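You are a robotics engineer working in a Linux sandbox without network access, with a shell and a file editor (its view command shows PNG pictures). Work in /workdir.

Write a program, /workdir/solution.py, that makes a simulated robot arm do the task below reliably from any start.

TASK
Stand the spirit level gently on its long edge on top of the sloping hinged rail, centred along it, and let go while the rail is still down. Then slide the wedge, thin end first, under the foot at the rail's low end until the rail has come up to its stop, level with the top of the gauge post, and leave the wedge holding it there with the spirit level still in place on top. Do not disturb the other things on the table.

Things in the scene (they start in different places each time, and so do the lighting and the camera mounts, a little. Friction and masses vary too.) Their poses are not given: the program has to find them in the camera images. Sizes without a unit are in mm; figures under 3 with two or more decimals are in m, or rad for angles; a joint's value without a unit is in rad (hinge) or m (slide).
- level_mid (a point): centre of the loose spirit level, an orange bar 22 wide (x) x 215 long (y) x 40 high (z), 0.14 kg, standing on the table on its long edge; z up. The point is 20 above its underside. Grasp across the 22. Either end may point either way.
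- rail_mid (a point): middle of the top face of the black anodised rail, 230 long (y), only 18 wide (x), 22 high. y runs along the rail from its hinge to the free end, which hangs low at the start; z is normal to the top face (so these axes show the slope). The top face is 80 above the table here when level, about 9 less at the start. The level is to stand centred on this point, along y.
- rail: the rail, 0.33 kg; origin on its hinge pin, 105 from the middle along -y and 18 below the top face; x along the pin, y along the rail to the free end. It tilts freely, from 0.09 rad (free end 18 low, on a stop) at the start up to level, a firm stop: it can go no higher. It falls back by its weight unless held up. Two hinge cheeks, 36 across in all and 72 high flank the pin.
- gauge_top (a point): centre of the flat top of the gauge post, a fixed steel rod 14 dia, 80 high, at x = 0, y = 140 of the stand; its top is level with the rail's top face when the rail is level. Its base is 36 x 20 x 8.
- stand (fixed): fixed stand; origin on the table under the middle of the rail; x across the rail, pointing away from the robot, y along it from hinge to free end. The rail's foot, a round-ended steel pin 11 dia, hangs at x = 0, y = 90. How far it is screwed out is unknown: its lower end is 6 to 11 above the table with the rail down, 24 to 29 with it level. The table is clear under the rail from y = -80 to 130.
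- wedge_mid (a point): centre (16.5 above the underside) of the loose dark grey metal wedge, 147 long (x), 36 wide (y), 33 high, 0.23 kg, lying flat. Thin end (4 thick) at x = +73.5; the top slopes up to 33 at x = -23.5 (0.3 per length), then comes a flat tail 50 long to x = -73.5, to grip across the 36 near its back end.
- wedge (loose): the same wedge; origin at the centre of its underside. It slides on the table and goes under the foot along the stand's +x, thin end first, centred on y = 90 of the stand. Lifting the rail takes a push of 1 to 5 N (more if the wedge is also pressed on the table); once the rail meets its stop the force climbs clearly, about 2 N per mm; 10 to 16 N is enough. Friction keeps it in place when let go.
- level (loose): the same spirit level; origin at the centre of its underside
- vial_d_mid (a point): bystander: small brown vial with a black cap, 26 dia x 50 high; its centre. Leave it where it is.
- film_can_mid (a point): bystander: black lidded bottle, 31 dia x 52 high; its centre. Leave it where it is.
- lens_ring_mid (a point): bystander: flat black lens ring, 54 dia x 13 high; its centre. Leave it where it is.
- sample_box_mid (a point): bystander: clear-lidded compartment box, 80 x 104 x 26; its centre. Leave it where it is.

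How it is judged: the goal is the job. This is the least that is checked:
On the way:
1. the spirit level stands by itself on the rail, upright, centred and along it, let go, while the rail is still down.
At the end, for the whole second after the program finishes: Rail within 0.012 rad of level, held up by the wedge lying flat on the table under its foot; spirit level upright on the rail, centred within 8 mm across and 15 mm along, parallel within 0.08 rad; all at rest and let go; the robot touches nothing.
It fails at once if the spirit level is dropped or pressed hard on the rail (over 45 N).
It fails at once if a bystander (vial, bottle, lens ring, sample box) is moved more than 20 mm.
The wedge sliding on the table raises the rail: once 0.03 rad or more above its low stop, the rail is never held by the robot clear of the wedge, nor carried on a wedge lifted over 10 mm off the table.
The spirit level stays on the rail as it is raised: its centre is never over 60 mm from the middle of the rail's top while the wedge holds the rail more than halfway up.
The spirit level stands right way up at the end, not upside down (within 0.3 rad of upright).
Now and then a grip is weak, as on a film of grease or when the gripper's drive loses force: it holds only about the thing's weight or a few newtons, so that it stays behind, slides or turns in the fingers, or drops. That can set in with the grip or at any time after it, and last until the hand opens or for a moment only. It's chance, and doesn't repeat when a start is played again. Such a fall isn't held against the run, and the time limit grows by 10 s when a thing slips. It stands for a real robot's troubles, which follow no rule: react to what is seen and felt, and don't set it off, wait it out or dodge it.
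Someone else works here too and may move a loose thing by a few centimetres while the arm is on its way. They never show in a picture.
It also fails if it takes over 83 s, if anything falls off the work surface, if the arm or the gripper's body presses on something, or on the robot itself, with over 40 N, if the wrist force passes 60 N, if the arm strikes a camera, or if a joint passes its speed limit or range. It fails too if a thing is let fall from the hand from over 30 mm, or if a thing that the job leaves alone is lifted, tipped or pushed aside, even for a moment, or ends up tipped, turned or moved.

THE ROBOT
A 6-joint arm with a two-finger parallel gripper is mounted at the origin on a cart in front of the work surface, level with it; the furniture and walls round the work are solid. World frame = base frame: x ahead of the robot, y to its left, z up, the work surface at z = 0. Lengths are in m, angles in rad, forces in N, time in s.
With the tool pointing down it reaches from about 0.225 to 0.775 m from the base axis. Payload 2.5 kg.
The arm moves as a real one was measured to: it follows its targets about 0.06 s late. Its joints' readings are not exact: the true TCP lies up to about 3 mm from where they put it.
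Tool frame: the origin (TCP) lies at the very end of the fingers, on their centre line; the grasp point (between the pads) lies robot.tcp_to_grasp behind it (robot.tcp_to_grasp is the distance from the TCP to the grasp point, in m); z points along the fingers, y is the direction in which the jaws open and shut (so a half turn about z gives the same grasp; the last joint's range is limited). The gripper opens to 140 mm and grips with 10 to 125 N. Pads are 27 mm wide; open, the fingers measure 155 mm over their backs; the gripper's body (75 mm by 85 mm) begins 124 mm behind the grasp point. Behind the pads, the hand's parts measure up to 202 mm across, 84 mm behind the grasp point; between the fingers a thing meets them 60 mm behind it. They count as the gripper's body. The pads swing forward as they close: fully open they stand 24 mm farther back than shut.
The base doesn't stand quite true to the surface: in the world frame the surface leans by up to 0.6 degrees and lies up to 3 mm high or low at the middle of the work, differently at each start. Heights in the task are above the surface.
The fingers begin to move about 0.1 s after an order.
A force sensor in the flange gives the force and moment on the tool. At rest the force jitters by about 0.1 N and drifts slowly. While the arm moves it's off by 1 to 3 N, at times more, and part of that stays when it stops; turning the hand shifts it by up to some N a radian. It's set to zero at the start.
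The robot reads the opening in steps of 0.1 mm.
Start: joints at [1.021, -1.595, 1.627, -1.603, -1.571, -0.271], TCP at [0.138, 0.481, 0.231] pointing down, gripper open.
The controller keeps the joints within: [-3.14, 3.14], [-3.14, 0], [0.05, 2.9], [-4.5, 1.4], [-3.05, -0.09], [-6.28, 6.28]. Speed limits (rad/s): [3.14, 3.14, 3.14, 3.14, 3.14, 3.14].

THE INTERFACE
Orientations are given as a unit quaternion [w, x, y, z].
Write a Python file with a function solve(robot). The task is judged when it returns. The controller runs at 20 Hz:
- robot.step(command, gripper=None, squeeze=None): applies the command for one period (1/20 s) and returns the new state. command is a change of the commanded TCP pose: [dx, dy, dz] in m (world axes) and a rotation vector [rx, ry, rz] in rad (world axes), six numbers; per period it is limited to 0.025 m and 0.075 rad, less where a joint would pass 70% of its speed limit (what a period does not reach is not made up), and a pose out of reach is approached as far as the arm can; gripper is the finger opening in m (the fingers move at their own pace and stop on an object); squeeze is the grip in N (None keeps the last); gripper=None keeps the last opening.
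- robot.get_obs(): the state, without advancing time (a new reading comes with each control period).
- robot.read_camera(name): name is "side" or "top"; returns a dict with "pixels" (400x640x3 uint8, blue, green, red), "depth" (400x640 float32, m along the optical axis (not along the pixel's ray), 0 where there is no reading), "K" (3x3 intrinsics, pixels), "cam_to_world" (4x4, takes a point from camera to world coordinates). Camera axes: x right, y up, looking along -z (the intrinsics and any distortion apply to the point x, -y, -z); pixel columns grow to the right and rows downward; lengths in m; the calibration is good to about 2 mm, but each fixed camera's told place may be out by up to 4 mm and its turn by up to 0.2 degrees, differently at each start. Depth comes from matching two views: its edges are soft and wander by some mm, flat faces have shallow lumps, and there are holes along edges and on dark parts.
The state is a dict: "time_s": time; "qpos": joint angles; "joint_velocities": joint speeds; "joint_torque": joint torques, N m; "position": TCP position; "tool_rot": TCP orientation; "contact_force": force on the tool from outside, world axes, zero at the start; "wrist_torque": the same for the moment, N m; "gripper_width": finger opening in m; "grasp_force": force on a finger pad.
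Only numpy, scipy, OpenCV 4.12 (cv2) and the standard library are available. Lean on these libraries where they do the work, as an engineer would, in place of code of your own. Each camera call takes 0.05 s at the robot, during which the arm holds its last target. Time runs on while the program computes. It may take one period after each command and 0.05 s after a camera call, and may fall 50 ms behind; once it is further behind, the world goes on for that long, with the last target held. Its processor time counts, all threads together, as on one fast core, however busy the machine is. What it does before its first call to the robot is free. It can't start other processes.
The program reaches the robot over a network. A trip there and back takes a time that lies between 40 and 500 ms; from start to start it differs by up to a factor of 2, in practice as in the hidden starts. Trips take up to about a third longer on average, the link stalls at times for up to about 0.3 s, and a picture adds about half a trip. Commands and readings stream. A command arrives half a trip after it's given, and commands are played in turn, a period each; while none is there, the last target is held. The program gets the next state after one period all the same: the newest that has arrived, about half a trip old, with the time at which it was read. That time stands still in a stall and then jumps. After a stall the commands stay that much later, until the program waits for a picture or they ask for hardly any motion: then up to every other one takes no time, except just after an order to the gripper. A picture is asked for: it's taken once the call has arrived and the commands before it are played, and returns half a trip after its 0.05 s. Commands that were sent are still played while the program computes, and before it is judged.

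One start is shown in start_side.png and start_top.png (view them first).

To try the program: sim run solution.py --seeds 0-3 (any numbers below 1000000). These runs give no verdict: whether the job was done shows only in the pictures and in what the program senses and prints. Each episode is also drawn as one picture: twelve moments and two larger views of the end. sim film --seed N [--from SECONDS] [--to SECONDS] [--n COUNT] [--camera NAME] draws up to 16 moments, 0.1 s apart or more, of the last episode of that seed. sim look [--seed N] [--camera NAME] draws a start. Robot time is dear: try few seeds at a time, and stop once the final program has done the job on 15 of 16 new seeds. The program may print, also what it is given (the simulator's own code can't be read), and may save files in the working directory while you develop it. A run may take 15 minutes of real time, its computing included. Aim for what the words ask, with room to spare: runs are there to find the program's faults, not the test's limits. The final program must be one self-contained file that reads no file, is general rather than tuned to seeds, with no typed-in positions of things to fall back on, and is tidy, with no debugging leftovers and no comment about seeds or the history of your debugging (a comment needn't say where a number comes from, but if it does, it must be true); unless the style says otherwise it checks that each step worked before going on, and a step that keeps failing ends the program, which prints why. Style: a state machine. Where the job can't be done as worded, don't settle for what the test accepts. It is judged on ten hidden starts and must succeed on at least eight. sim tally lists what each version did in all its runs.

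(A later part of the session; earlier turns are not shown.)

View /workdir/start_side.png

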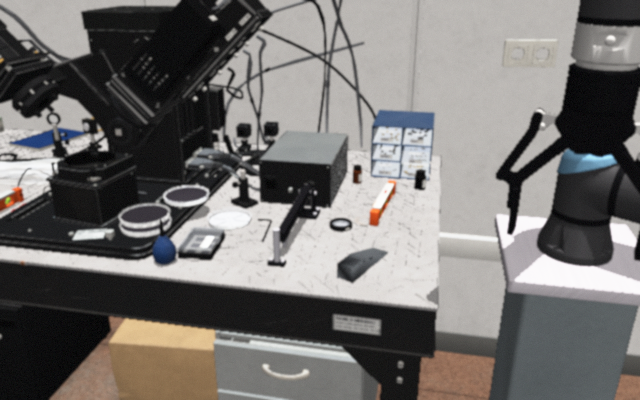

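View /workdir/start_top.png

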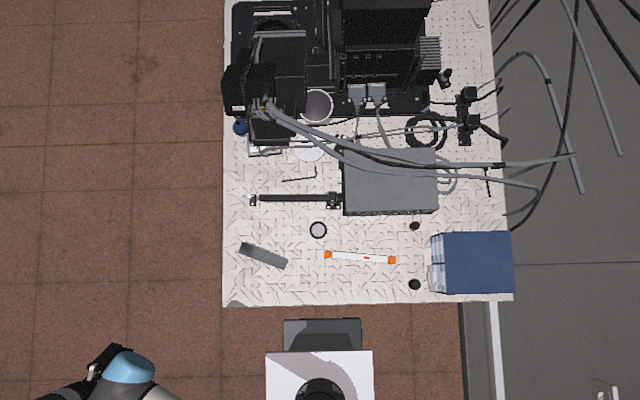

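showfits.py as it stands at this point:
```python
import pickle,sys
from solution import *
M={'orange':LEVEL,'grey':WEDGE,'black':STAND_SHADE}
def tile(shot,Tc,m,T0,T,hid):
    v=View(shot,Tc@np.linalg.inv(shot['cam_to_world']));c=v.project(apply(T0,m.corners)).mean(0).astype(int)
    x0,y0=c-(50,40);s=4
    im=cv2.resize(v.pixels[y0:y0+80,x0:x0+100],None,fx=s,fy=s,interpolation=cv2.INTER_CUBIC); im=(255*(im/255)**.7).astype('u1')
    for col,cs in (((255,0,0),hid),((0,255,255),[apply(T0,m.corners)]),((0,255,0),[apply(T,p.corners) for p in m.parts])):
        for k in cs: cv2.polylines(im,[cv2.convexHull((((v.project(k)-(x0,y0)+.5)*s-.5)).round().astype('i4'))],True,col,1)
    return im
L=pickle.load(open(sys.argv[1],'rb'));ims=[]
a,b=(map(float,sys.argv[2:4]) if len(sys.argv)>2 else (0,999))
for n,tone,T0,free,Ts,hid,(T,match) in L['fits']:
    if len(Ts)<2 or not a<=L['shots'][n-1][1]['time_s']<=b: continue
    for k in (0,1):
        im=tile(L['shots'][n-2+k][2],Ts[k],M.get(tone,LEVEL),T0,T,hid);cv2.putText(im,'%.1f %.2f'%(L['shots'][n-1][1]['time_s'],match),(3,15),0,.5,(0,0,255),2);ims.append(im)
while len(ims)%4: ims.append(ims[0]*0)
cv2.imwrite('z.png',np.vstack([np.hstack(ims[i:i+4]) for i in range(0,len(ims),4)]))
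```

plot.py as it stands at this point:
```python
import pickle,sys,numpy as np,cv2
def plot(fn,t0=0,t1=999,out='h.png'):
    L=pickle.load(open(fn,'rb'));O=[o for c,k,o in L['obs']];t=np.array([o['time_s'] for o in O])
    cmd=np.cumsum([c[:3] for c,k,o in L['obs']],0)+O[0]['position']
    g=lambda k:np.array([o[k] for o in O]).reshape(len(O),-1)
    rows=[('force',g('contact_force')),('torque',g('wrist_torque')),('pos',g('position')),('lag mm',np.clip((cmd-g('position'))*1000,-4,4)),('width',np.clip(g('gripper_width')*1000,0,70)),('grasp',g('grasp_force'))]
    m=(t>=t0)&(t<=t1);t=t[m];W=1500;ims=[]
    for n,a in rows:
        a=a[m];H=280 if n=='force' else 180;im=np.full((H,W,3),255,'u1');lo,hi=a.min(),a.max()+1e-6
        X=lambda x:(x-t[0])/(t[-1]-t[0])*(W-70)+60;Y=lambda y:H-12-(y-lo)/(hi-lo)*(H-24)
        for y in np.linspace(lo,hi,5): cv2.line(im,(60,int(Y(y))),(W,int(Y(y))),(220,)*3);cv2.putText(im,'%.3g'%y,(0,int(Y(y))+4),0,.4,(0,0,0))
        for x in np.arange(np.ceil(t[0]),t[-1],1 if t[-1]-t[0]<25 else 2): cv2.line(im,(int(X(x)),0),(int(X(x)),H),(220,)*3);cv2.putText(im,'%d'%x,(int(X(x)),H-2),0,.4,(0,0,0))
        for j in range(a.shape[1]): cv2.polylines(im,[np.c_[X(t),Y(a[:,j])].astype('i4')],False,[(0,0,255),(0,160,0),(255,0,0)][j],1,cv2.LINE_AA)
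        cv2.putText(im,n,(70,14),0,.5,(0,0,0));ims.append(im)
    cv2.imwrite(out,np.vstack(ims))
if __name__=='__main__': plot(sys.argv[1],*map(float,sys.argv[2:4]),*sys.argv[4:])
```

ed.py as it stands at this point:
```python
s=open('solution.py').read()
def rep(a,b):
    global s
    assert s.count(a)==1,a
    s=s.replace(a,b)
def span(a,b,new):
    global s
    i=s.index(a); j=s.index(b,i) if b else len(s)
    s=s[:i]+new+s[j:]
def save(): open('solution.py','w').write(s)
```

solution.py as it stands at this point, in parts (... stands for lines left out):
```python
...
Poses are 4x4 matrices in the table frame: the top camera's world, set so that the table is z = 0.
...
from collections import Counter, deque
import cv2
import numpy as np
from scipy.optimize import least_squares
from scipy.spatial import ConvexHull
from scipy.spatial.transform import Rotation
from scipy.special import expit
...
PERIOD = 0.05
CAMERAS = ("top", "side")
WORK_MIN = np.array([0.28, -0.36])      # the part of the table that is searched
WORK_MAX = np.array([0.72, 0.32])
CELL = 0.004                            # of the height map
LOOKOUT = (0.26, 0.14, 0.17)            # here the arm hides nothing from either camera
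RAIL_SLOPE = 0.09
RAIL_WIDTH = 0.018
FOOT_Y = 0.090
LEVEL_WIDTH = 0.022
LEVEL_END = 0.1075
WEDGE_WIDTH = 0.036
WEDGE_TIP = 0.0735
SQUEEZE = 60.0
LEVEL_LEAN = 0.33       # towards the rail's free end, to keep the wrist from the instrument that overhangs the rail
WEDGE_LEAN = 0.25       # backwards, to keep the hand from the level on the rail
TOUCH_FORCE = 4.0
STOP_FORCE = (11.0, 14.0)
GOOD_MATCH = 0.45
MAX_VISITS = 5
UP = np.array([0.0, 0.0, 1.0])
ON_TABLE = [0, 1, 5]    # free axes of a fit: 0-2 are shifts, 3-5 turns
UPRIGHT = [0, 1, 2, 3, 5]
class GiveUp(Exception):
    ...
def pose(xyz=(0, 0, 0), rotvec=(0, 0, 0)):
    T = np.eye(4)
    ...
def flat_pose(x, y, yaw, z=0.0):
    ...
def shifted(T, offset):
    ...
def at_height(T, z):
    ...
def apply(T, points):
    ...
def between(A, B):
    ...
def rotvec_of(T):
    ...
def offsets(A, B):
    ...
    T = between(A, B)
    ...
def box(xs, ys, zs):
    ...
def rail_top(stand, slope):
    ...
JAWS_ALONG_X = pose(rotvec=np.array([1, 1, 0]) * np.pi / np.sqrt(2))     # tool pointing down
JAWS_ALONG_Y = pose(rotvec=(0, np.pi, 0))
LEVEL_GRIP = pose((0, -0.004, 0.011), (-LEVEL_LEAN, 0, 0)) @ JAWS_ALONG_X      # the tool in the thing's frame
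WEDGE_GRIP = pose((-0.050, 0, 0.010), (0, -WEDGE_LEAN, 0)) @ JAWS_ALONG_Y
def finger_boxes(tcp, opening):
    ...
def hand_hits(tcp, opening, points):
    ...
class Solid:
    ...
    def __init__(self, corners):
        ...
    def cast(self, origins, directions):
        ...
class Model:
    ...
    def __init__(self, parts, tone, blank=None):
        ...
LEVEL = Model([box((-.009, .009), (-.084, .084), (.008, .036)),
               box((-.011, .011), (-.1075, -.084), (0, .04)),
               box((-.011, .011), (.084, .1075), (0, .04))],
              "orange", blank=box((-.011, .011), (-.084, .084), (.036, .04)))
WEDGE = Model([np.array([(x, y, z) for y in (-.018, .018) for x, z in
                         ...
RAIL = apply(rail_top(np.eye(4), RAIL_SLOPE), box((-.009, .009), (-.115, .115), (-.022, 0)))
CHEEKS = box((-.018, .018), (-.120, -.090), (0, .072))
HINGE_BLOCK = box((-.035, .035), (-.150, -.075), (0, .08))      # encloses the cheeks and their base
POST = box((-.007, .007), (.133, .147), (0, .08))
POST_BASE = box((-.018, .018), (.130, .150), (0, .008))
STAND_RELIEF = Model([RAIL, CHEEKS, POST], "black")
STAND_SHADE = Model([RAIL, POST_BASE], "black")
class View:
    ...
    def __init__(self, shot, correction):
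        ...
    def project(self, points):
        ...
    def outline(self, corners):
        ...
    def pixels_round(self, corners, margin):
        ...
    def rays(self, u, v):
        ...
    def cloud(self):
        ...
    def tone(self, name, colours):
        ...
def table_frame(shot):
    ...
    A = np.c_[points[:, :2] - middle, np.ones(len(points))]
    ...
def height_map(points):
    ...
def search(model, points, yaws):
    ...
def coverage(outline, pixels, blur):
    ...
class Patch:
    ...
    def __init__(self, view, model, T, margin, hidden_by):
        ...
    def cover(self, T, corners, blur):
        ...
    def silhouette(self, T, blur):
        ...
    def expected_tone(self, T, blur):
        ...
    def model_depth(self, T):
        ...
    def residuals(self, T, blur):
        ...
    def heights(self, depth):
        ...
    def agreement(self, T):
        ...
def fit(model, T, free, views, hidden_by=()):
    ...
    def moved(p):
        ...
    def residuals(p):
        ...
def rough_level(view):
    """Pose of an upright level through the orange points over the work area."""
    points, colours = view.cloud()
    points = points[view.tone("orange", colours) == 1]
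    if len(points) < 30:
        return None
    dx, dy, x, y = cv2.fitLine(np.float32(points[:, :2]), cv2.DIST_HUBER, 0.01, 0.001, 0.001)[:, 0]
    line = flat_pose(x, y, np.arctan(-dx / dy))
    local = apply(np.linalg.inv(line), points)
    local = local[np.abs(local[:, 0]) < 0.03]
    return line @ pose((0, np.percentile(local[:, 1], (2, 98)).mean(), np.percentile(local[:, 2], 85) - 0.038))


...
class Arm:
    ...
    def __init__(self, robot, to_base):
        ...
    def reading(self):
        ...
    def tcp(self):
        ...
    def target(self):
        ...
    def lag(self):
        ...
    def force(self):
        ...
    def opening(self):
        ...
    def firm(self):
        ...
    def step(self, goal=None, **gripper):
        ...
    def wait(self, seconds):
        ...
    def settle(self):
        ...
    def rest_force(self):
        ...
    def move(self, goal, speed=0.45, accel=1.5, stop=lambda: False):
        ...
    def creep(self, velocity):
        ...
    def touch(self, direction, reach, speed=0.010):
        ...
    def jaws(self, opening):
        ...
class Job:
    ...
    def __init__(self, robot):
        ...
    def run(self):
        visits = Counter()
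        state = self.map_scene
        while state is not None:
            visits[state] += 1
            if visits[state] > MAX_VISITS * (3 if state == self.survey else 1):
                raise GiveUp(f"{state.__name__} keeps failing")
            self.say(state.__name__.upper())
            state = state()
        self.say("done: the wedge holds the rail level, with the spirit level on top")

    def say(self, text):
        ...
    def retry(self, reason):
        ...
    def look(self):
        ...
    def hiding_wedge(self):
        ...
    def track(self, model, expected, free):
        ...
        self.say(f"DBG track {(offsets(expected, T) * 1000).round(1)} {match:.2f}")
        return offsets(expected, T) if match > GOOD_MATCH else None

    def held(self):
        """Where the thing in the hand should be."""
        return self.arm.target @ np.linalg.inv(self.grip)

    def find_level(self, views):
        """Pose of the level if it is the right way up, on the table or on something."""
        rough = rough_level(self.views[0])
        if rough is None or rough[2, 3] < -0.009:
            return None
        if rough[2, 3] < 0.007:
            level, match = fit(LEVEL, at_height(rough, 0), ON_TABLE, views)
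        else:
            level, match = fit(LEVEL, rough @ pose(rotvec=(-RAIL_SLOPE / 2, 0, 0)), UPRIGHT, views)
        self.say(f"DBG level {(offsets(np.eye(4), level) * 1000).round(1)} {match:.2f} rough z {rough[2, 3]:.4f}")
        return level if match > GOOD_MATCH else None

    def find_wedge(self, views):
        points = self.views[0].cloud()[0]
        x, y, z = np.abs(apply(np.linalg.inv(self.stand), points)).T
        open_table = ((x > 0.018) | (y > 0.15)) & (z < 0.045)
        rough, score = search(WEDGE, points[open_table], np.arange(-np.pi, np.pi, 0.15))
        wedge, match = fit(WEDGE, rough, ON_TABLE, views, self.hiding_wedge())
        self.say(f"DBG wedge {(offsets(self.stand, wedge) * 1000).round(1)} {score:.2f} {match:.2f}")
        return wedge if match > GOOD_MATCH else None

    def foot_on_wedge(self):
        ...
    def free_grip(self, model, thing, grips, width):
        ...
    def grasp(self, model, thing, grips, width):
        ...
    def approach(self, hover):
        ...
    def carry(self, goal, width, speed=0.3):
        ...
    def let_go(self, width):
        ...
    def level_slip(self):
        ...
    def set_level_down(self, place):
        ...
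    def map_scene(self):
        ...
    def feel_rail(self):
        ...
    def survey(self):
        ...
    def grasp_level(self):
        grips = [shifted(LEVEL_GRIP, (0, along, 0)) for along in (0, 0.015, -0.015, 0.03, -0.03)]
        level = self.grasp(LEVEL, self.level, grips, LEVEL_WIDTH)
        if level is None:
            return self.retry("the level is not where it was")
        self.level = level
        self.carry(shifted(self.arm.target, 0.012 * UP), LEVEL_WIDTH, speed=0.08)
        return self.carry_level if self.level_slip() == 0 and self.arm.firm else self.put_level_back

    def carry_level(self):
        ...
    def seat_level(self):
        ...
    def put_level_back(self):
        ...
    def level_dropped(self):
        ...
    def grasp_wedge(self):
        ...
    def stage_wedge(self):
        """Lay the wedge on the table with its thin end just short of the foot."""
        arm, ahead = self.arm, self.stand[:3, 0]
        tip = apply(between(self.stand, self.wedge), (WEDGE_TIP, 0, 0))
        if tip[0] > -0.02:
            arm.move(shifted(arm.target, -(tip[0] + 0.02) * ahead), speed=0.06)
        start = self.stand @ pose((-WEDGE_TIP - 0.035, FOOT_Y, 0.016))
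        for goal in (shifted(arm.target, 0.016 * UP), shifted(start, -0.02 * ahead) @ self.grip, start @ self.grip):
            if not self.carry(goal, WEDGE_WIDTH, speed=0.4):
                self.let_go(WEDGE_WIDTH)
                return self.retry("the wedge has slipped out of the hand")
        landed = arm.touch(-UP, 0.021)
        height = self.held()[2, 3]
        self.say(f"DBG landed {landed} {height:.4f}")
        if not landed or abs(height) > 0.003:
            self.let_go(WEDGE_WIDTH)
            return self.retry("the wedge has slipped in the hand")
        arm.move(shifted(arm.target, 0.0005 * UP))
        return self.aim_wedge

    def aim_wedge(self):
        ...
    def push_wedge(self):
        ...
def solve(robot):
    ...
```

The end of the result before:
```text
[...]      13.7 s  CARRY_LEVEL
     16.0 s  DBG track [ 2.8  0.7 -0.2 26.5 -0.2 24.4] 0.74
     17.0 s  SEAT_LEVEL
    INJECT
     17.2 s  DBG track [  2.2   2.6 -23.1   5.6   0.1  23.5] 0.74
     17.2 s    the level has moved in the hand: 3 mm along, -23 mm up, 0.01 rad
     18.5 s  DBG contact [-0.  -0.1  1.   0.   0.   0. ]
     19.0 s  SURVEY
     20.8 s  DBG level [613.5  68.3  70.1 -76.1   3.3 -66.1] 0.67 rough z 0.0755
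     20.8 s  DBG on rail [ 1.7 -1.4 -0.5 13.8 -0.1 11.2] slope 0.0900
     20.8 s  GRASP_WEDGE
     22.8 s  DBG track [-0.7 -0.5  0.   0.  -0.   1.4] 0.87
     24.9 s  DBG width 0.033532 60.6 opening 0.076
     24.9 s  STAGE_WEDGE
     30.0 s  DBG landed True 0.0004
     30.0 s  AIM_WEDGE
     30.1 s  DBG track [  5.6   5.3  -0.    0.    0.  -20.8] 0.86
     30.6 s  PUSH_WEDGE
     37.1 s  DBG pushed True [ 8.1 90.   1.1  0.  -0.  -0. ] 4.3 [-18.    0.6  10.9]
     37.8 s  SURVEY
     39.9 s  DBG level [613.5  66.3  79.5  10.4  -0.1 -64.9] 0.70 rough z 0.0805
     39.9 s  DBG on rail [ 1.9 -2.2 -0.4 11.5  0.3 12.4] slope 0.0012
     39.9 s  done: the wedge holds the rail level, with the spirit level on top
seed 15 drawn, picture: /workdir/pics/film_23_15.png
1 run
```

```bash
cd /workdir; python3 showfits.py logs/226706_1712.pkl 16 24; python3 plot.py logs/226625_1684.pkl 12 37; sim film --seed 14 --from 14.6 --to 17.6 --n 8
```

View /workdir/z.png

View /workdir/h.png

```text
picture: /workdir/pics/part_0_14.png
```

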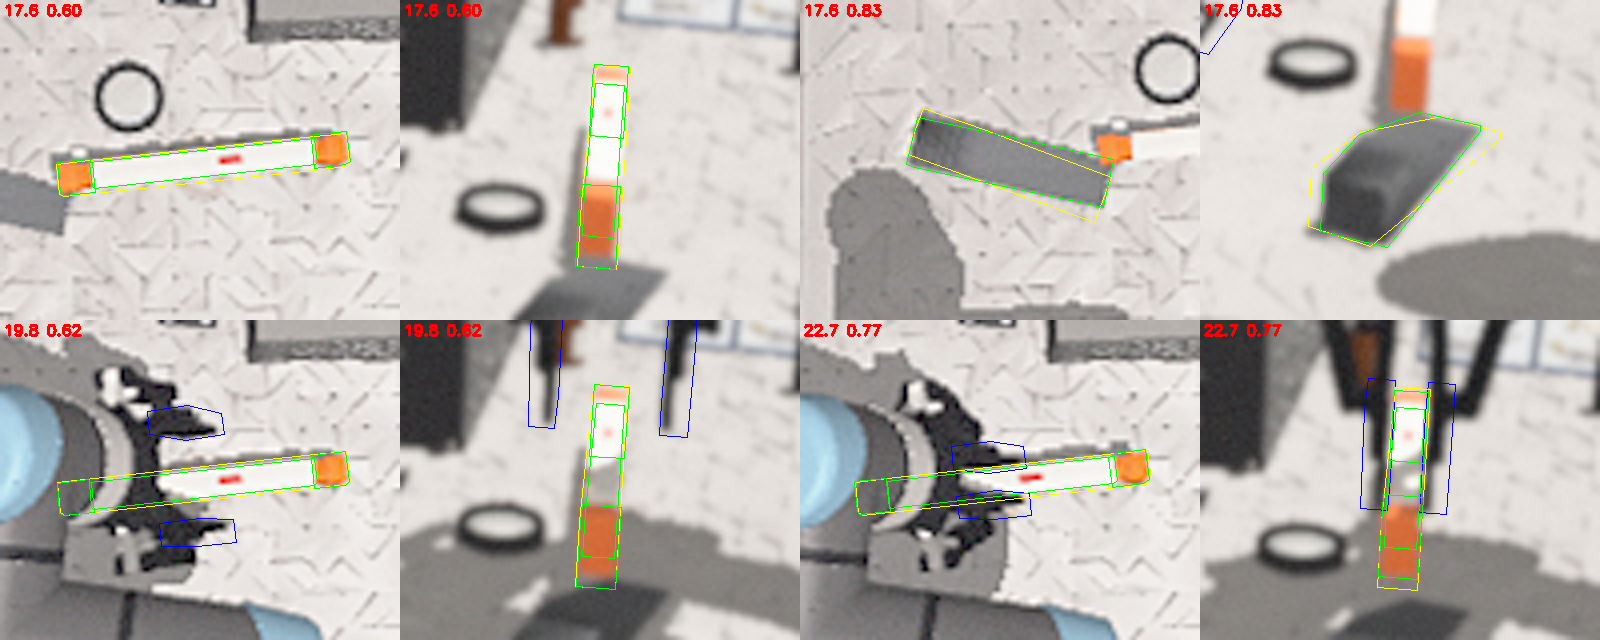

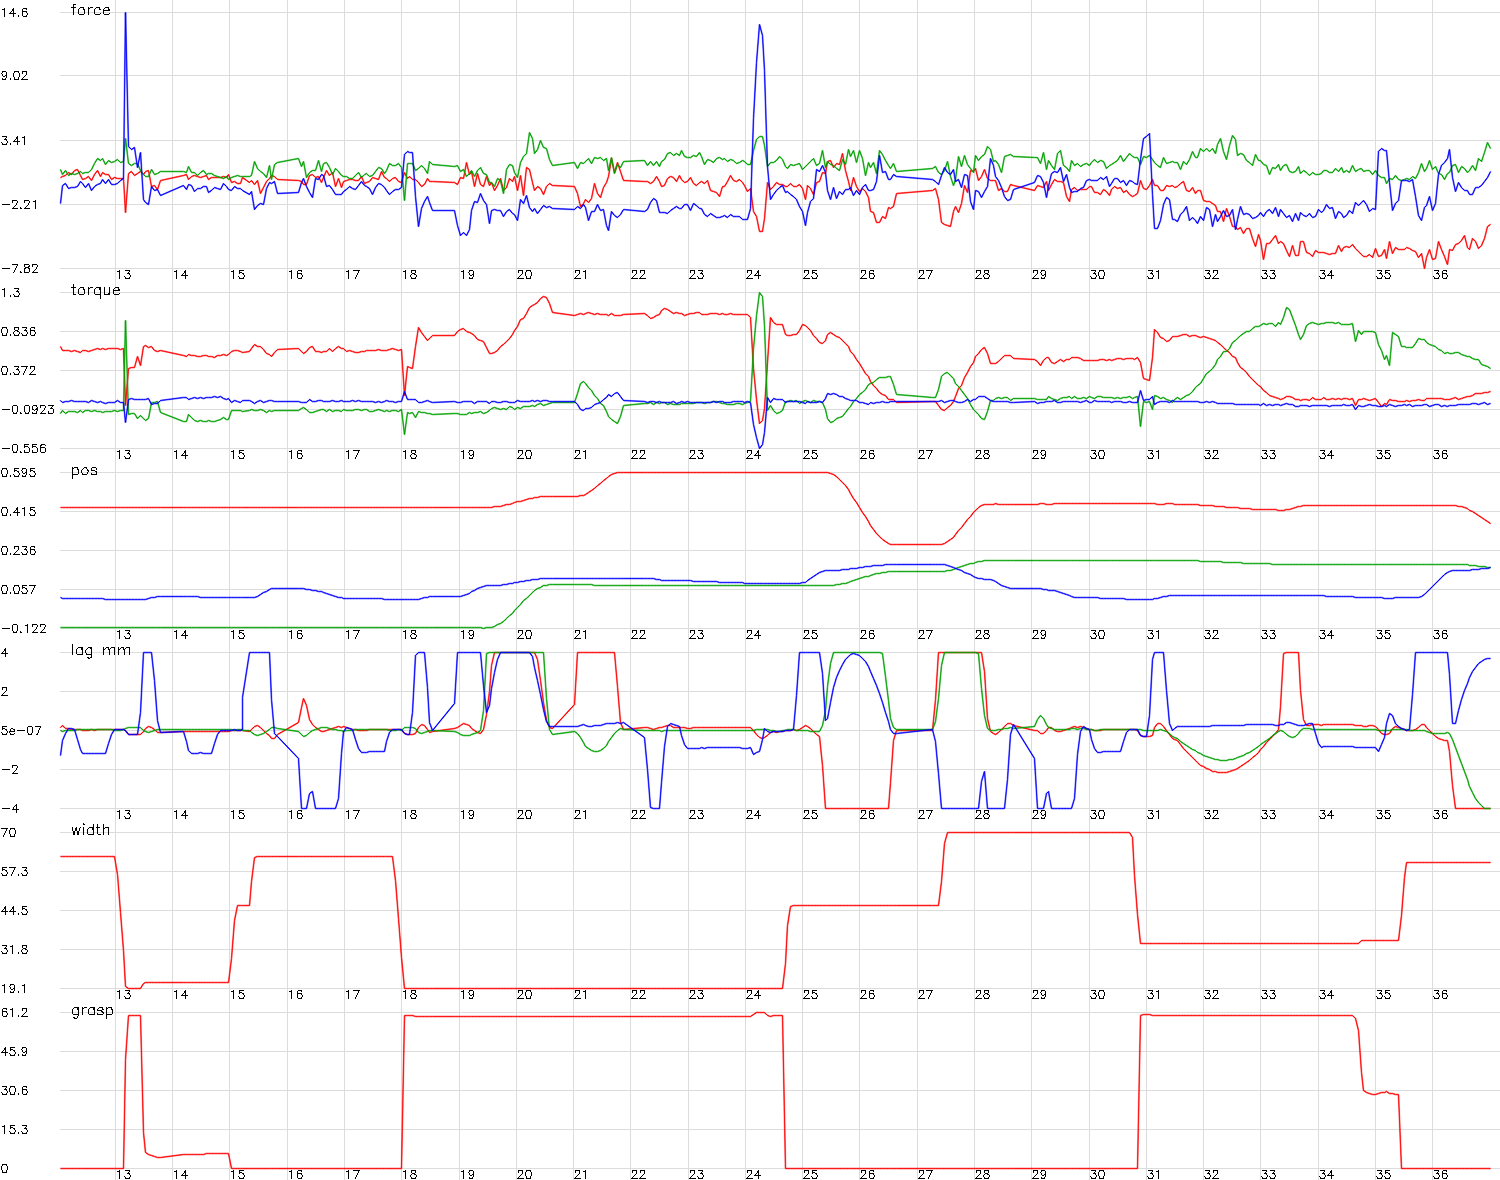

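```bash
cd /workdir; python3 - <<'E'
from ed import *
import re
span('    def find_level(self','    def find_wedge','''    def find_level(self, views):
        """Pose of the level if it stands on a long edge, on the table or on something else."""
        rough = rough_level(self.views[0])
        if rough is None or rough[2, 3] < -0.009:       # too low for that: it lies on its side
            return None
        level, match = fit(LEVEL, rough, UPRIGHT, views)
        if apply(level, [(0, LEVEL_END, 0), (0, -LEVEL_END, 0)])[:, 2].max() < 0.004 or len(views) == 1:
            level, match = fit(LEVEL, flat_pose(*level[:2, 3], rotvec_of(level)[2]), ON_TABLE, views)
        return level if match > GOOD_MATCH else None

''')
rep('''        grips = [shifted(LEVEL_GRIP, (0, along, 0)) for along in (0, 0.015, -0.015, 0.03, -0.03)]
''','''        grips = [shifted(LEVEL_GRIP, (0, along, up)) for along in (0, 0.02, 0.04) for up in (0, 0.01)]
''')
rep('self.level_slip() == 0 and self.arm.firm','self.level_slip() < 0.009 and self.arm.firm')
rep('rough, score = search(WEDGE, points[open_table], np.arange(-np.pi, np.pi, 0.15))','rough = search(WEDGE, points[open_table], np.arange(-np.pi, np.pi, 0.15))[0]')
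rep('''            return None
        return self.grasp_wedge''','''            self.say(f"done: rail {slope:.3f} rad from level; spirit level {1000 * error[0]:.1f} mm across,"
                     f" {1000 * error[1]:.1f} mm along, turned {error[5]:.3f} rad; foot {1000 * across:.1f} mm"
                     " from the wedge's centre line")
            return None
        return self.grasp_wedge''')
rep('''        self.say("done: the wedge holds the rail level, with the spirit level on top")
''','')
rep('''        height = self.held()[2, 3]
''','')
rep('abs(height) > 0.003','abs(self.held()[2, 3]) > 0.003')
import ed
ed.s=re.sub(r'.*DBG.*\n','',ed.s)
save()
E
sed -n '1,45p;325,760p' solution.py
```

```text
"""Stand the spirit level on the hinged rail, then wedge the rail up to its stop.

A state machine. SURVEY looks at the table from a pose clear of the cameras and picks the next job from what it
sees; each job checks its own steps and falls back to SURVEY when one fails.

Poses are 4x4 matrices in the table frame: the top camera's world, set so that the table is z = 0.
"""
from collections import Counter, deque

import cv2
import numpy as np
from scipy.optimize import least_squares
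from scipy.spatial import ConvexHull
from scipy.spatial.transform import Rotation
from scipy.special import expit

cv2.setNumThreads(1)

PERIOD = 0.05
CAMERAS = ("top", "side")
WORK_MIN = np.array([0.28, -0.36])      # the part of the table that is searched
WORK_MAX = np.array([0.72, 0.32])
CELL = 0.004                            # of the height map
LOOKOUT = (0.26, 0.14, 0.17)            # here the arm hides nothing from either camera

RAIL_SLOPE = 0.09
RAIL_WIDTH = 0.018
FOOT_Y = 0.090
LEVEL_WIDTH = 0.022
LEVEL_END = 0.1075
WEDGE_WIDTH = 0.036
WEDGE_TIP = 0.0735

SQUEEZE = 60.0
LEVEL_LEAN = 0.33       # towards the rail's free end, to keep the wrist from the instrument that overhangs the rail
WEDGE_LEAN = 0.25       # backwards, to keep the hand from the level on the rail
TOUCH_FORCE = 4.0
STOP_FORCE = (11.0, 14.0)
GOOD_MATCH = 0.45
MAX_VISITS = 5

UP = np.array([0.0, 0.0, 1.0])
ON_TABLE = [0, 1, 5]    # free axes of a fit: 0-2 are shifts, 3-5 turns
UPRIGHT = [0, 1, 2, 3, 5]

        return T @ pose(step[:3], step[3:])

    def residuals(p):
        trial = moved(p)
        return np.concatenate([patch.residuals(trial, blur) for patch in patches] + [0.1 * p])

    for margin, blur in ((8, 1.2), (4, 0.6), (3, 0.4)):
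        patches = [Patch(view, model, T, margin, hidden_by) for view in views]
        T = moved(least_squares(residuals, np.zeros(len(free)), loss="soft_l1", ftol=1e-3, max_nfev=10).x)
    overlap, union = np.sum([patch.agreement(T) for patch in patches], 0)
    return T, overlap / (union + 10)


def rough_level(view):
    """Pose of an upright level through the orange points over the work area."""
    points, colours = view.cloud()
    points = points[view.tone("orange", colours) == 1]
    if len(points) < 30:
        return None
    dx, dy, x, y = cv2.fitLine(np.float32(points[:, :2]), cv2.DIST_HUBER, 0.01, 0.001, 0.001)[:, 0]
    line = flat_pose(x, y, np.arctan(-dx / dy))
    local = apply(np.linalg.inv(line), points)
    local = local[np.abs(local[:, 0]) < 0.03]
    return line @ pose((0, np.percentile(local[:, 1], (2, 98)).mean(), np.percentile(local[:, 2], 85) - 0.038))


# ---------------------------------------------------------------- motion

class Arm:
    """Moves in the table frame."""

    def __init__(self, robot, to_base):
        self.robot, self.to_base = robot, to_base
        self.obs = robot.get_obs()
        self.sent = self.reading()
        self.forces = deque([self.force], maxlen=3)

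    def reading(self):
        turn = Rotation.from_quat(self.obs["tool_rot"], scalar_first=True)
        return pose(self.obs["position"], turn.as_rotvec())

    @property
    def tcp(self):
        return between(self.to_base, self.reading())

    @property
    def target(self):
        return between(self.to_base, self.sent)

    @property
    def lag(self):
        return np.linalg.norm(self.sent[:3, 3] - self.obs["position"])

    @property
    def force(self):
        return self.obs["contact_force"]

    @property
    def opening(self):
        return self.obs["gripper_width"]

    @property
    def firm(self):
        return self.obs["grasp_force"] > SQUEEZE / 2

    def step(self, goal=None, **gripper):
        goal = self.sent if goal is None else self.to_base @ goal
        command = np.r_[goal[:3, 3] - self.sent[:3, 3], rotvec_of(goal @ np.linalg.inv(self.sent))]
        self.obs = self.robot.step(command, **gripper)
        self.sent = goal
        self.forces.append(self.force)

    def wait(self, seconds):
        until = self.obs["time_s"] + seconds
        while self.obs["time_s"] < until:
            self.step()

    def settle(self):
        """Wait until the arm stands still at its target; if it never gets there, go on from where it is."""
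        until = self.obs["time_s"] + 1.5
        while self.lag > 0.001 or np.abs(self.obs["joint_velocities"]).max() > 0.02:
            self.step()
            if self.obs["time_s"] > until:
                self.sent = self.reading()
                return

    def rest_force(self):
        self.settle()
        self.wait(0.1)
        return np.mean(self.forces, 0)

    def move(self, goal, speed=0.45, accel=1.5, stop=lambda: False):
        """Go straight to a pose, starting and ending softly; False if `stop` cut the move short."""
        start = self.target
        shift, turn = goal[:3, 3] - start[:3, 3], rotvec_of(goal @ np.linalg.inv(start))
        length = max(np.linalg.norm(shift), 0.33 * np.linalg.norm(turn))
        steps = int(np.ceil(max(np.pi / 2 * length / speed, np.pi * np.sqrt(length / 2 / accel)) / PERIOD))
        for k in range(1, steps + 1):
            s = (1 - np.cos(np.pi * k / steps)) / 2
            waypoint = pose(rotvec=s * turn) @ start
            waypoint[:3, 3] = start[:3, 3] + s * shift
            self.step(waypoint)
            if stop():
                return False
        return True

    def creep(self, velocity):
        """One slow step, held back while the readings trail, so that a stalled link cannot build up force."""
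        if self.lag < 0.0004 + 0.15 * np.linalg.norm(velocity):
            return self.step(shifted(self.target, velocity * PERIOD))
        return self.step()

    def touch(self, direction, reach, speed=0.010):
        """Creep until something pushes back and rest lightly on it; False if nothing does within reach."""
        rest, start = self.rest_force(), self.target[:3, 3]
        until = self.obs["time_s"] + 2 + 4 * reach / speed
        while (self.tcp[:3, 3] - start) @ direction < reach and self.obs["time_s"] < until:
            self.creep(direction * speed)
            if (rest - self.force) @ direction > TOUCH_FORCE:
                contact = self.tcp
                self.wait(0.1)
                if (rest - self.force) @ direction > TOUCH_FORCE:       # else it was a jolt of the sensor
                    self.move(shifted(self.target, contact[:3, 3] - self.target[:3, 3]))
                    return True
        return False

    def jaws(self, opening):
        """Open or shut the fingers and wait until they have done so."""
        self.step(gripper=opening, squeeze=SQUEEZE)
        start, until = self.opening, self.obs["time_s"] + 1.5
        while self.obs["time_s"] < until and abs(self.opening - opening) > 0.002:
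            before = self.opening
            self.wait(0.08)
            if abs(self.opening - before) < 0.0003 and abs(self.opening - start) > 0.002:
                return


# ---------------------------------------------------------------- the job

class Job:
    """The states are the methods in the last part; each returns the next one, or None when the job is done."""

    def __init__(self, robot):
        self.robot = robot
        shots = [robot.read_camera(name) for name in CAMERAS]
        tables = [table_frame(shot) for shot in shots]
        self.corrections = [np.linalg.inv(table) for table in tables]
        self.views = [View(*pair) for pair in zip(shots, self.corrections)]
        mean = np.mean([offsets(np.eye(4), table) for table in tables], 0)
        self.arm = Arm(robot, pose(mean[:3], mean[3:]))
        self.stand = self.level = self.wedge = None
        self.points = None              # of the last unhindered look
        self.grip = None                # the tool in the frame of the thing that it holds
        self.rail_felt = self.stop_felt = False
        self.low_end = None             # height of the level's low end on the rail before it is raised

    def run(self):
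        visits = Counter()
        state = self.map_scene
        while state is not None:
            visits[state] += 1
            if visits[state] > MAX_VISITS * (3 if state == self.survey else 1):
                raise GiveUp(f"{state.__name__} keeps failing")
            self.say(state.__name__.upper())
            state = state()

    def say(self, text):
        print(f"{self.arm.obs['time_s']:5.1f} s  {text}")

    def retry(self, reason):
        self.say(f"  {reason}")
        return self.survey

    # ------------------------------------------------------------ seeing

    def look(self):
        self.arm.settle()
        self.views = [View(self.robot.read_camera(name), correction)
                      for name, correction in zip(CAMERAS, self.corrections)]

    def hiding_wedge(self):
        """The stand's parts, and the rail with whatever is on it."""
        laden_rail = box((-.012, .012), (-.115, .115), (.03, .12))
        return [apply(self.stand, corners) for corners in (HINGE_BLOCK, POST, POST_BASE, laden_rail)]

    def track(self, model, expected, free):
        """Offsets from its expected pose of a thing that the hand partly hides; None if it is not there."""
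        self.look()
        hidden_by = finger_boxes(self.arm.tcp, self.arm.opening) + (self.hiding_wedge() if model is WEDGE else [])
        T, match = fit(model, expected, free, self.views, hidden_by)
        return offsets(expected, T) if match > GOOD_MATCH else None

    def held(self):
        """Where the thing in the hand should be."""
        return self.arm.target @ np.linalg.inv(self.grip)

    def find_level(self, views):
        """Pose of the level if it stands on a long edge, on the table or on something else."""
        rough = rough_level(self.views[0])
        if rough is None or rough[2, 3] < -0.009:       # too low for that: it lies on its side
            return None
        level, match = fit(LEVEL, rough, UPRIGHT, views)
        if apply(level, [(0, LEVEL_END, 0), (0, -LEVEL_END, 0)])[:, 2].max() < 0.004 or len(views) == 1:
            level, match = fit(LEVEL, flat_pose(*level[:2, 3], rotvec_of(level)[2]), ON_TABLE, views)
        return level if match > GOOD_MATCH else None

    def find_wedge(self, views):
        points = self.views[0].cloud()[0]
        x, y, z = np.abs(apply(np.linalg.inv(self.stand), points)).T
        open_table = ((x > 0.018) | (y > 0.15)) & (z < 0.045)
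        rough = search(WEDGE, points[open_table], np.arange(-np.pi, np.pi, 0.15))[0]
        wedge, match = fit(WEDGE, rough, ON_TABLE, views, self.hiding_wedge())
        return wedge if match > GOOD_MATCH else None

    def foot_on_wedge(self):
        """The foot's place along and across the wedge, and the turn between them."""
        return offsets(self.wedge, self.stand @ pose((0, FOOT_Y, 0)))[[0, 1, 5]]

    # ------------------------------------------------------------ handling

    def free_grip(self, model, thing, grips, width):
        """The first grip, and the widest opening, for which the hand meets nothing else."""
        local = apply(np.linalg.inv(thing), self.points)
        own = np.all((local > model.corners.min(0) - 0.012) & (local < model.corners.max(0) + 0.012), 1)
        others = self.points[~own & (self.points[:, 2] > max(0.010, thing[2, 3] + 0.02))]
        for grip in grips:
            for play in (0.040, 0.028, 0.018):
                if hand_hits(thing @ grip, width + play, others) < 8:
                    return grip, width + play
        raise GiveUp("there is no room for the hand round the thing to be gripped")

    def grasp(self, model, thing, grips, width):
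        """Grip a thing after a last look at it; returns its pose, or None with the hand empty."""
        arm = self.arm
        grip, opening = self.free_grip(model, thing, grips, width)
        arm.step(gripper=opening, squeeze=SQUEEZE)
        self.approach(shifted(thing @ grip, 0.05 * UP))
        moved = self.track(model, thing, ON_TABLE)
        if moved is None or np.abs(moved[:2]).max() > 0.007 or abs(moved[5]) > 0.08:
            return None
        thing = thing @ pose(moved[:3], moved[3:])
        arm.move(shifted(thing @ grip, 0.04 * UP))
        arm.move(shifted(thing @ grip, 0.005 * UP), speed=0.10)
        if arm.touch(-UP, 0.004):
            arm.move(shifted(arm.target, 0.004 * UP))
        self.grip = between(thing, arm.target)
        arm.jaws(0.0)
        if abs(arm.opening - width) > 0.007:
            arm.jaws(opening)
            return None
        return thing

    def approach(self, hover):
        """Come to a pose from above; near the stand, from the robot's side and with the hand already turned."""
        arm = self.arm
        if np.linalg.norm(hover[:2, 3] - arm.target[:2, 3]) > 0.02:
            over = at_height(hover, max(hover[2, 3] + 0.01, 0.10))
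            gap = -offsets(self.stand, hover)[0]
            if gap < 0.11:
                arm.move(shifted(over, (gap - 0.11) * self.stand[:3, 0]))
            arm.move(over)
        arm.move(hover)

    def carry(self, goal, width, speed=0.3):
        """Move with a thing in the hand; False as soon as the fingers have lost it."""
        return self.arm.move(goal, speed, accel=1.0, stop=lambda: self.arm.opening < width - 0.009)

    def let_go(self, width):
        self.arm.jaws(width + 0.024)

    def level_slip(self):
        """How far the level's ends have moved in the hand since the last look; takes note of its new place there."""
        slip = self.track(LEVEL, self.held(), UPRIGHT)
        if slip is None:
            return np.inf
        near_end = slip[2] + LEVEL_END * slip[3]                    # seen best, by the side camera
        if np.all(np.abs([slip[1], near_end, slip[3]]) < (0.005, 0.005, 0.08)):
            return 0.0
        self.say(f"  the level has moved in the hand: {1000 * slip[1]:.0f} mm along, {1000 * slip[2]:.0f} mm up,"
                 f" {slip[3]:.2f} rad")
        self.grip = between(pose((0, *slip[1:3]), (slip[3], 0, 0)), self.grip)
        return np.hypot(slip[1], abs(slip[2]) + LEVEL_END * abs(slip[3]))

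    def set_level_down(self, place):
        """Lower the level from just above a place until it is felt to stand there, and let go."""
        if not self.arm.touch(-UP, self.held()[2, 3] - place[2, 3] + 0.005):
            self.say("  did not feel the level come to rest")
        self.arm.wait(0.15)
        self.let_go(LEVEL_WIDTH)

    # ------------------------------------------------------------ states

    def map_scene(self):
        """Find the stand and the loose things, and bring the side camera into line with the top one."""
        top, side = self.views
        self.points = top.cloud()[0]
        self.stand, score = search(STAND_RELIEF, self.points, np.arange(-1.0, 1.0, 0.06))
        for _ in range(2):
            self.stand, match = fit(STAND_SHADE, self.stand, ON_TABLE, [top], [apply(self.stand, HINGE_BLOCK)])
        self.level, self.wedge = self.find_level([top]), self.find_wedge([top])
        shifts = [T[:3, 3] - fit(model, T, [0, 1], [side])[0][:3, 3]
                  for model, T in ((LEVEL, self.level), (WEDGE, self.wedge)) if T is not None]
        if min(score, match) < GOOD_MATCH or len(shifts) < 2 or np.linalg.norm(shifts[0] - shifts[1]) > 0.010:
            self.say("  cannot make out the rail, the level and the wedge in both cameras")
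            self.look()
            return self.map_scene
        shift = np.mean(shifts, 0)
        self.corrections[1] = shifted(self.corrections[1], shift)
        self.arm.to_base = self.arm.to_base @ pose(-shift / 2)      # trust both cameras alike
        return self.feel_rail

    def feel_rail(self):
        """Touch both sides of the rail, to learn where the arm's own readings put it."""
        arm, across, play = self.arm, self.stand[:3, 0], 0.016
        seat = rail_top(self.stand, RAIL_SLOPE) @ LEVEL_GRIP
        arm.step(gripper=RAIL_WIDTH + 2 * play, squeeze=SQUEEZE)
        self.approach(shifted(seat, 0.015 * UP))
        arm.move(shifted(seat, -0.026 * UP), speed=0.08)
        sides = []
        if arm.touch(across, 2 * play, speed=0.012):
            sides.append(offsets(self.stand, arm.target)[0])
            arm.move(shifted(arm.target, (0.004 - 2 * play) * across), speed=0.08)
            if arm.touch(-across, 0.008):
                sides.append(offsets(self.stand, arm.target)[0])
        self.rail_felt = len(sides) == 2 and abs(sides[0] - sides[1] - 2 * play) < 0.003
        if self.rail_felt:
            arm.to_base = arm.to_base @ pose(np.mean(sides) * across)
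        arm.move(shifted(seat, -0.02 * UP))
        arm.move(shifted(seat, 0.025 * UP))
        if not self.rail_felt:
            self.say("  did not feel both sides of the rail")
            return self.feel_rail
        arm.move(shifted(seat, 0.04 * UP - 0.12 * across))
        return self.grasp_level

    def survey(self):
        """Draw back, see how things stand, and choose what to do next."""
        arm = self.arm
        arm.move(at_height(arm.target, max(arm.target[2, 3], 0.14)))
        arm.move(pose(LOOKOUT, (0, 0, 0.4)) @ JAWS_ALONG_X)
        self.look()
        self.points = self.views[0].cloud()[0]
        self.level, self.wedge = self.find_level(self.views), self.find_wedge(self.views)
        if self.level is None:
            return self.retry("cannot find the spirit level standing upright")
        if self.wedge is None:
            return self.retry("cannot find the wedge lying flat")
        end = apply(between(self.stand, self.level), (0, LEVEL_END, 0))
        along, across, _ = self.foot_on_wedge()
        raised = self.low_end is not None and abs(along) < WEDGE_TIP and abs(across) < WEDGE_WIDTH / 2 + 0.005
        slope = RAIL_SLOPE - (end[2] - self.low_end) / (end[1] + 0.105) if raised else RAIL_SLOPE
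        error = offsets(rail_top(self.stand, np.clip(slope, 0, RAIL_SLOPE)), self.level)
        if not raised:
            if np.any(np.abs(error[[0, 1, 2, 5]]) > (0.005, 0.009, 0.008, 0.05)):
                return self.grasp_level
            self.low_end = end[2]
        elif np.any(np.abs(error[[0, 1, 2, 5]]) > (0.008, 0.015, 0.010, 0.08)):
            raise GiveUp("the spirit level left its place while the rail was being raised")
        elif self.stop_felt and slope < 0.010:
            self.say(f"done: rail {slope:.3f} rad from level; spirit level {1000 * error[0]:.1f} mm across,"
                     f" {1000 * error[1]:.1f} mm along, turned {error[5]:.3f} rad; foot {1000 * across:.1f} mm"
                     " from the wedge's centre line")
            return None
        return self.grasp_wedge

    def grasp_level(self):
        grips = [shifted(LEVEL_GRIP, (0, along, up)) for along in (0, 0.02, 0.04) for up in (0, 0.01)]
        level = self.grasp(LEVEL, self.level, grips, LEVEL_WIDTH)
        if level is None:
            return self.retry("the level is not where it was")
        self.level = level
        self.carry(shifted(self.arm.target, 0.012 * UP), LEVEL_WIDTH, speed=0.08)
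        return self.carry_level if self.level_slip() < 0.009 and self.arm.firm else self.put_level_back

    def carry_level(self):
        """Bring the level over the rail, with a look at it before it passes the rail's edge."""
        over = shifted(rail_top(self.stand, RAIL_SLOPE), 0.024 * UP)
        if self.level[2, 3] < 0.04:
            gate = shifted(over, -0.11 * self.stand[:3, 0])
            for goal in (shifted(self.level, 0.062 * UP), gate):
                if not self.carry(goal @ self.grip, LEVEL_WIDTH):
                    return self.level_dropped
            if self.level_slip() > 0.014:
                return self.put_level_back
        return self.seat_level if self.carry(over @ self.grip, LEVEL_WIDTH) else self.level_dropped

    def seat_level(self):
        seat = rail_top(self.stand, RAIL_SLOPE)
        if self.arm.firm:
            slip = self.level_slip()
            if slip == 0:
                self.arm.move(shifted(seat, 0.012 * UP) @ self.grip, speed=0.06)
            elif slip < np.inf:
                self.arm.move(at_height(seat, max(self.held()[2, 3], seat[2, 3] + 0.004)) @ self.grip, speed=0.1)
        self.set_level_down(seat)
        return self.survey

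    def put_level_back(self):
        """Set a level that is slipping down where it came from, to grip it afresh."""
        self.say("  the grip does not hold")
        if np.linalg.norm(self.held()[:2, 3] - self.level[:2, 3]) > 0.04:
            for height in (0.062, 0.02):
                if not self.carry(shifted(self.level, height * UP) @ self.grip, LEVEL_WIDTH):
                    return self.level_dropped
        self.set_level_down(self.level)
        return self.grasp_level

    def level_dropped(self):
        self.let_go(LEVEL_WIDTH)
        return self.retry("the level has slipped out of the hand")

    def grasp_wedge(self):
        self.stop_felt = False
        wedge = self.grasp(WEDGE, self.wedge, [WEDGE_GRIP], WEDGE_WIDTH)
        if wedge is None:
            return self.retry("the wedge is not where it was")
        self.wedge = wedge
        along, across, turn = self.foot_on_wedge()
        lined_up = -0.03 < along < WEDGE_TIP + 0.05 and abs(across) < WEDGE_WIDTH / 2 and abs(turn) < 0.2
        return self.aim_wedge if lined_up else self.stage_wedge

    def stage_wedge(self):
        """Lay the wedge on the table with its thin end just short of the foot."""
        arm, ahead = self.arm, self.stand[:3, 0]
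        tip = apply(between(self.stand, self.wedge), (WEDGE_TIP, 0, 0))
        if tip[0] > -0.02:
            arm.move(shifted(arm.target, -(tip[0] + 0.02) * ahead), speed=0.06)
        start = self.stand @ pose((-WEDGE_TIP - 0.035, FOOT_Y, 0.016))
        for goal in (shifted(arm.target, 0.016 * UP), shifted(start, -0.02 * ahead) @ self.grip, start @ self.grip):
            if not self.carry(goal, WEDGE_WIDTH, speed=0.4):
                self.let_go(WEDGE_WIDTH)
                return self.retry("the wedge has slipped out of the hand")
        landed = arm.touch(-UP, 0.021)
        if not landed or abs(self.held()[2, 3]) > 0.003:
            self.let_go(WEDGE_WIDTH)
            return self.retry("the wedge has slipped in the hand")
```

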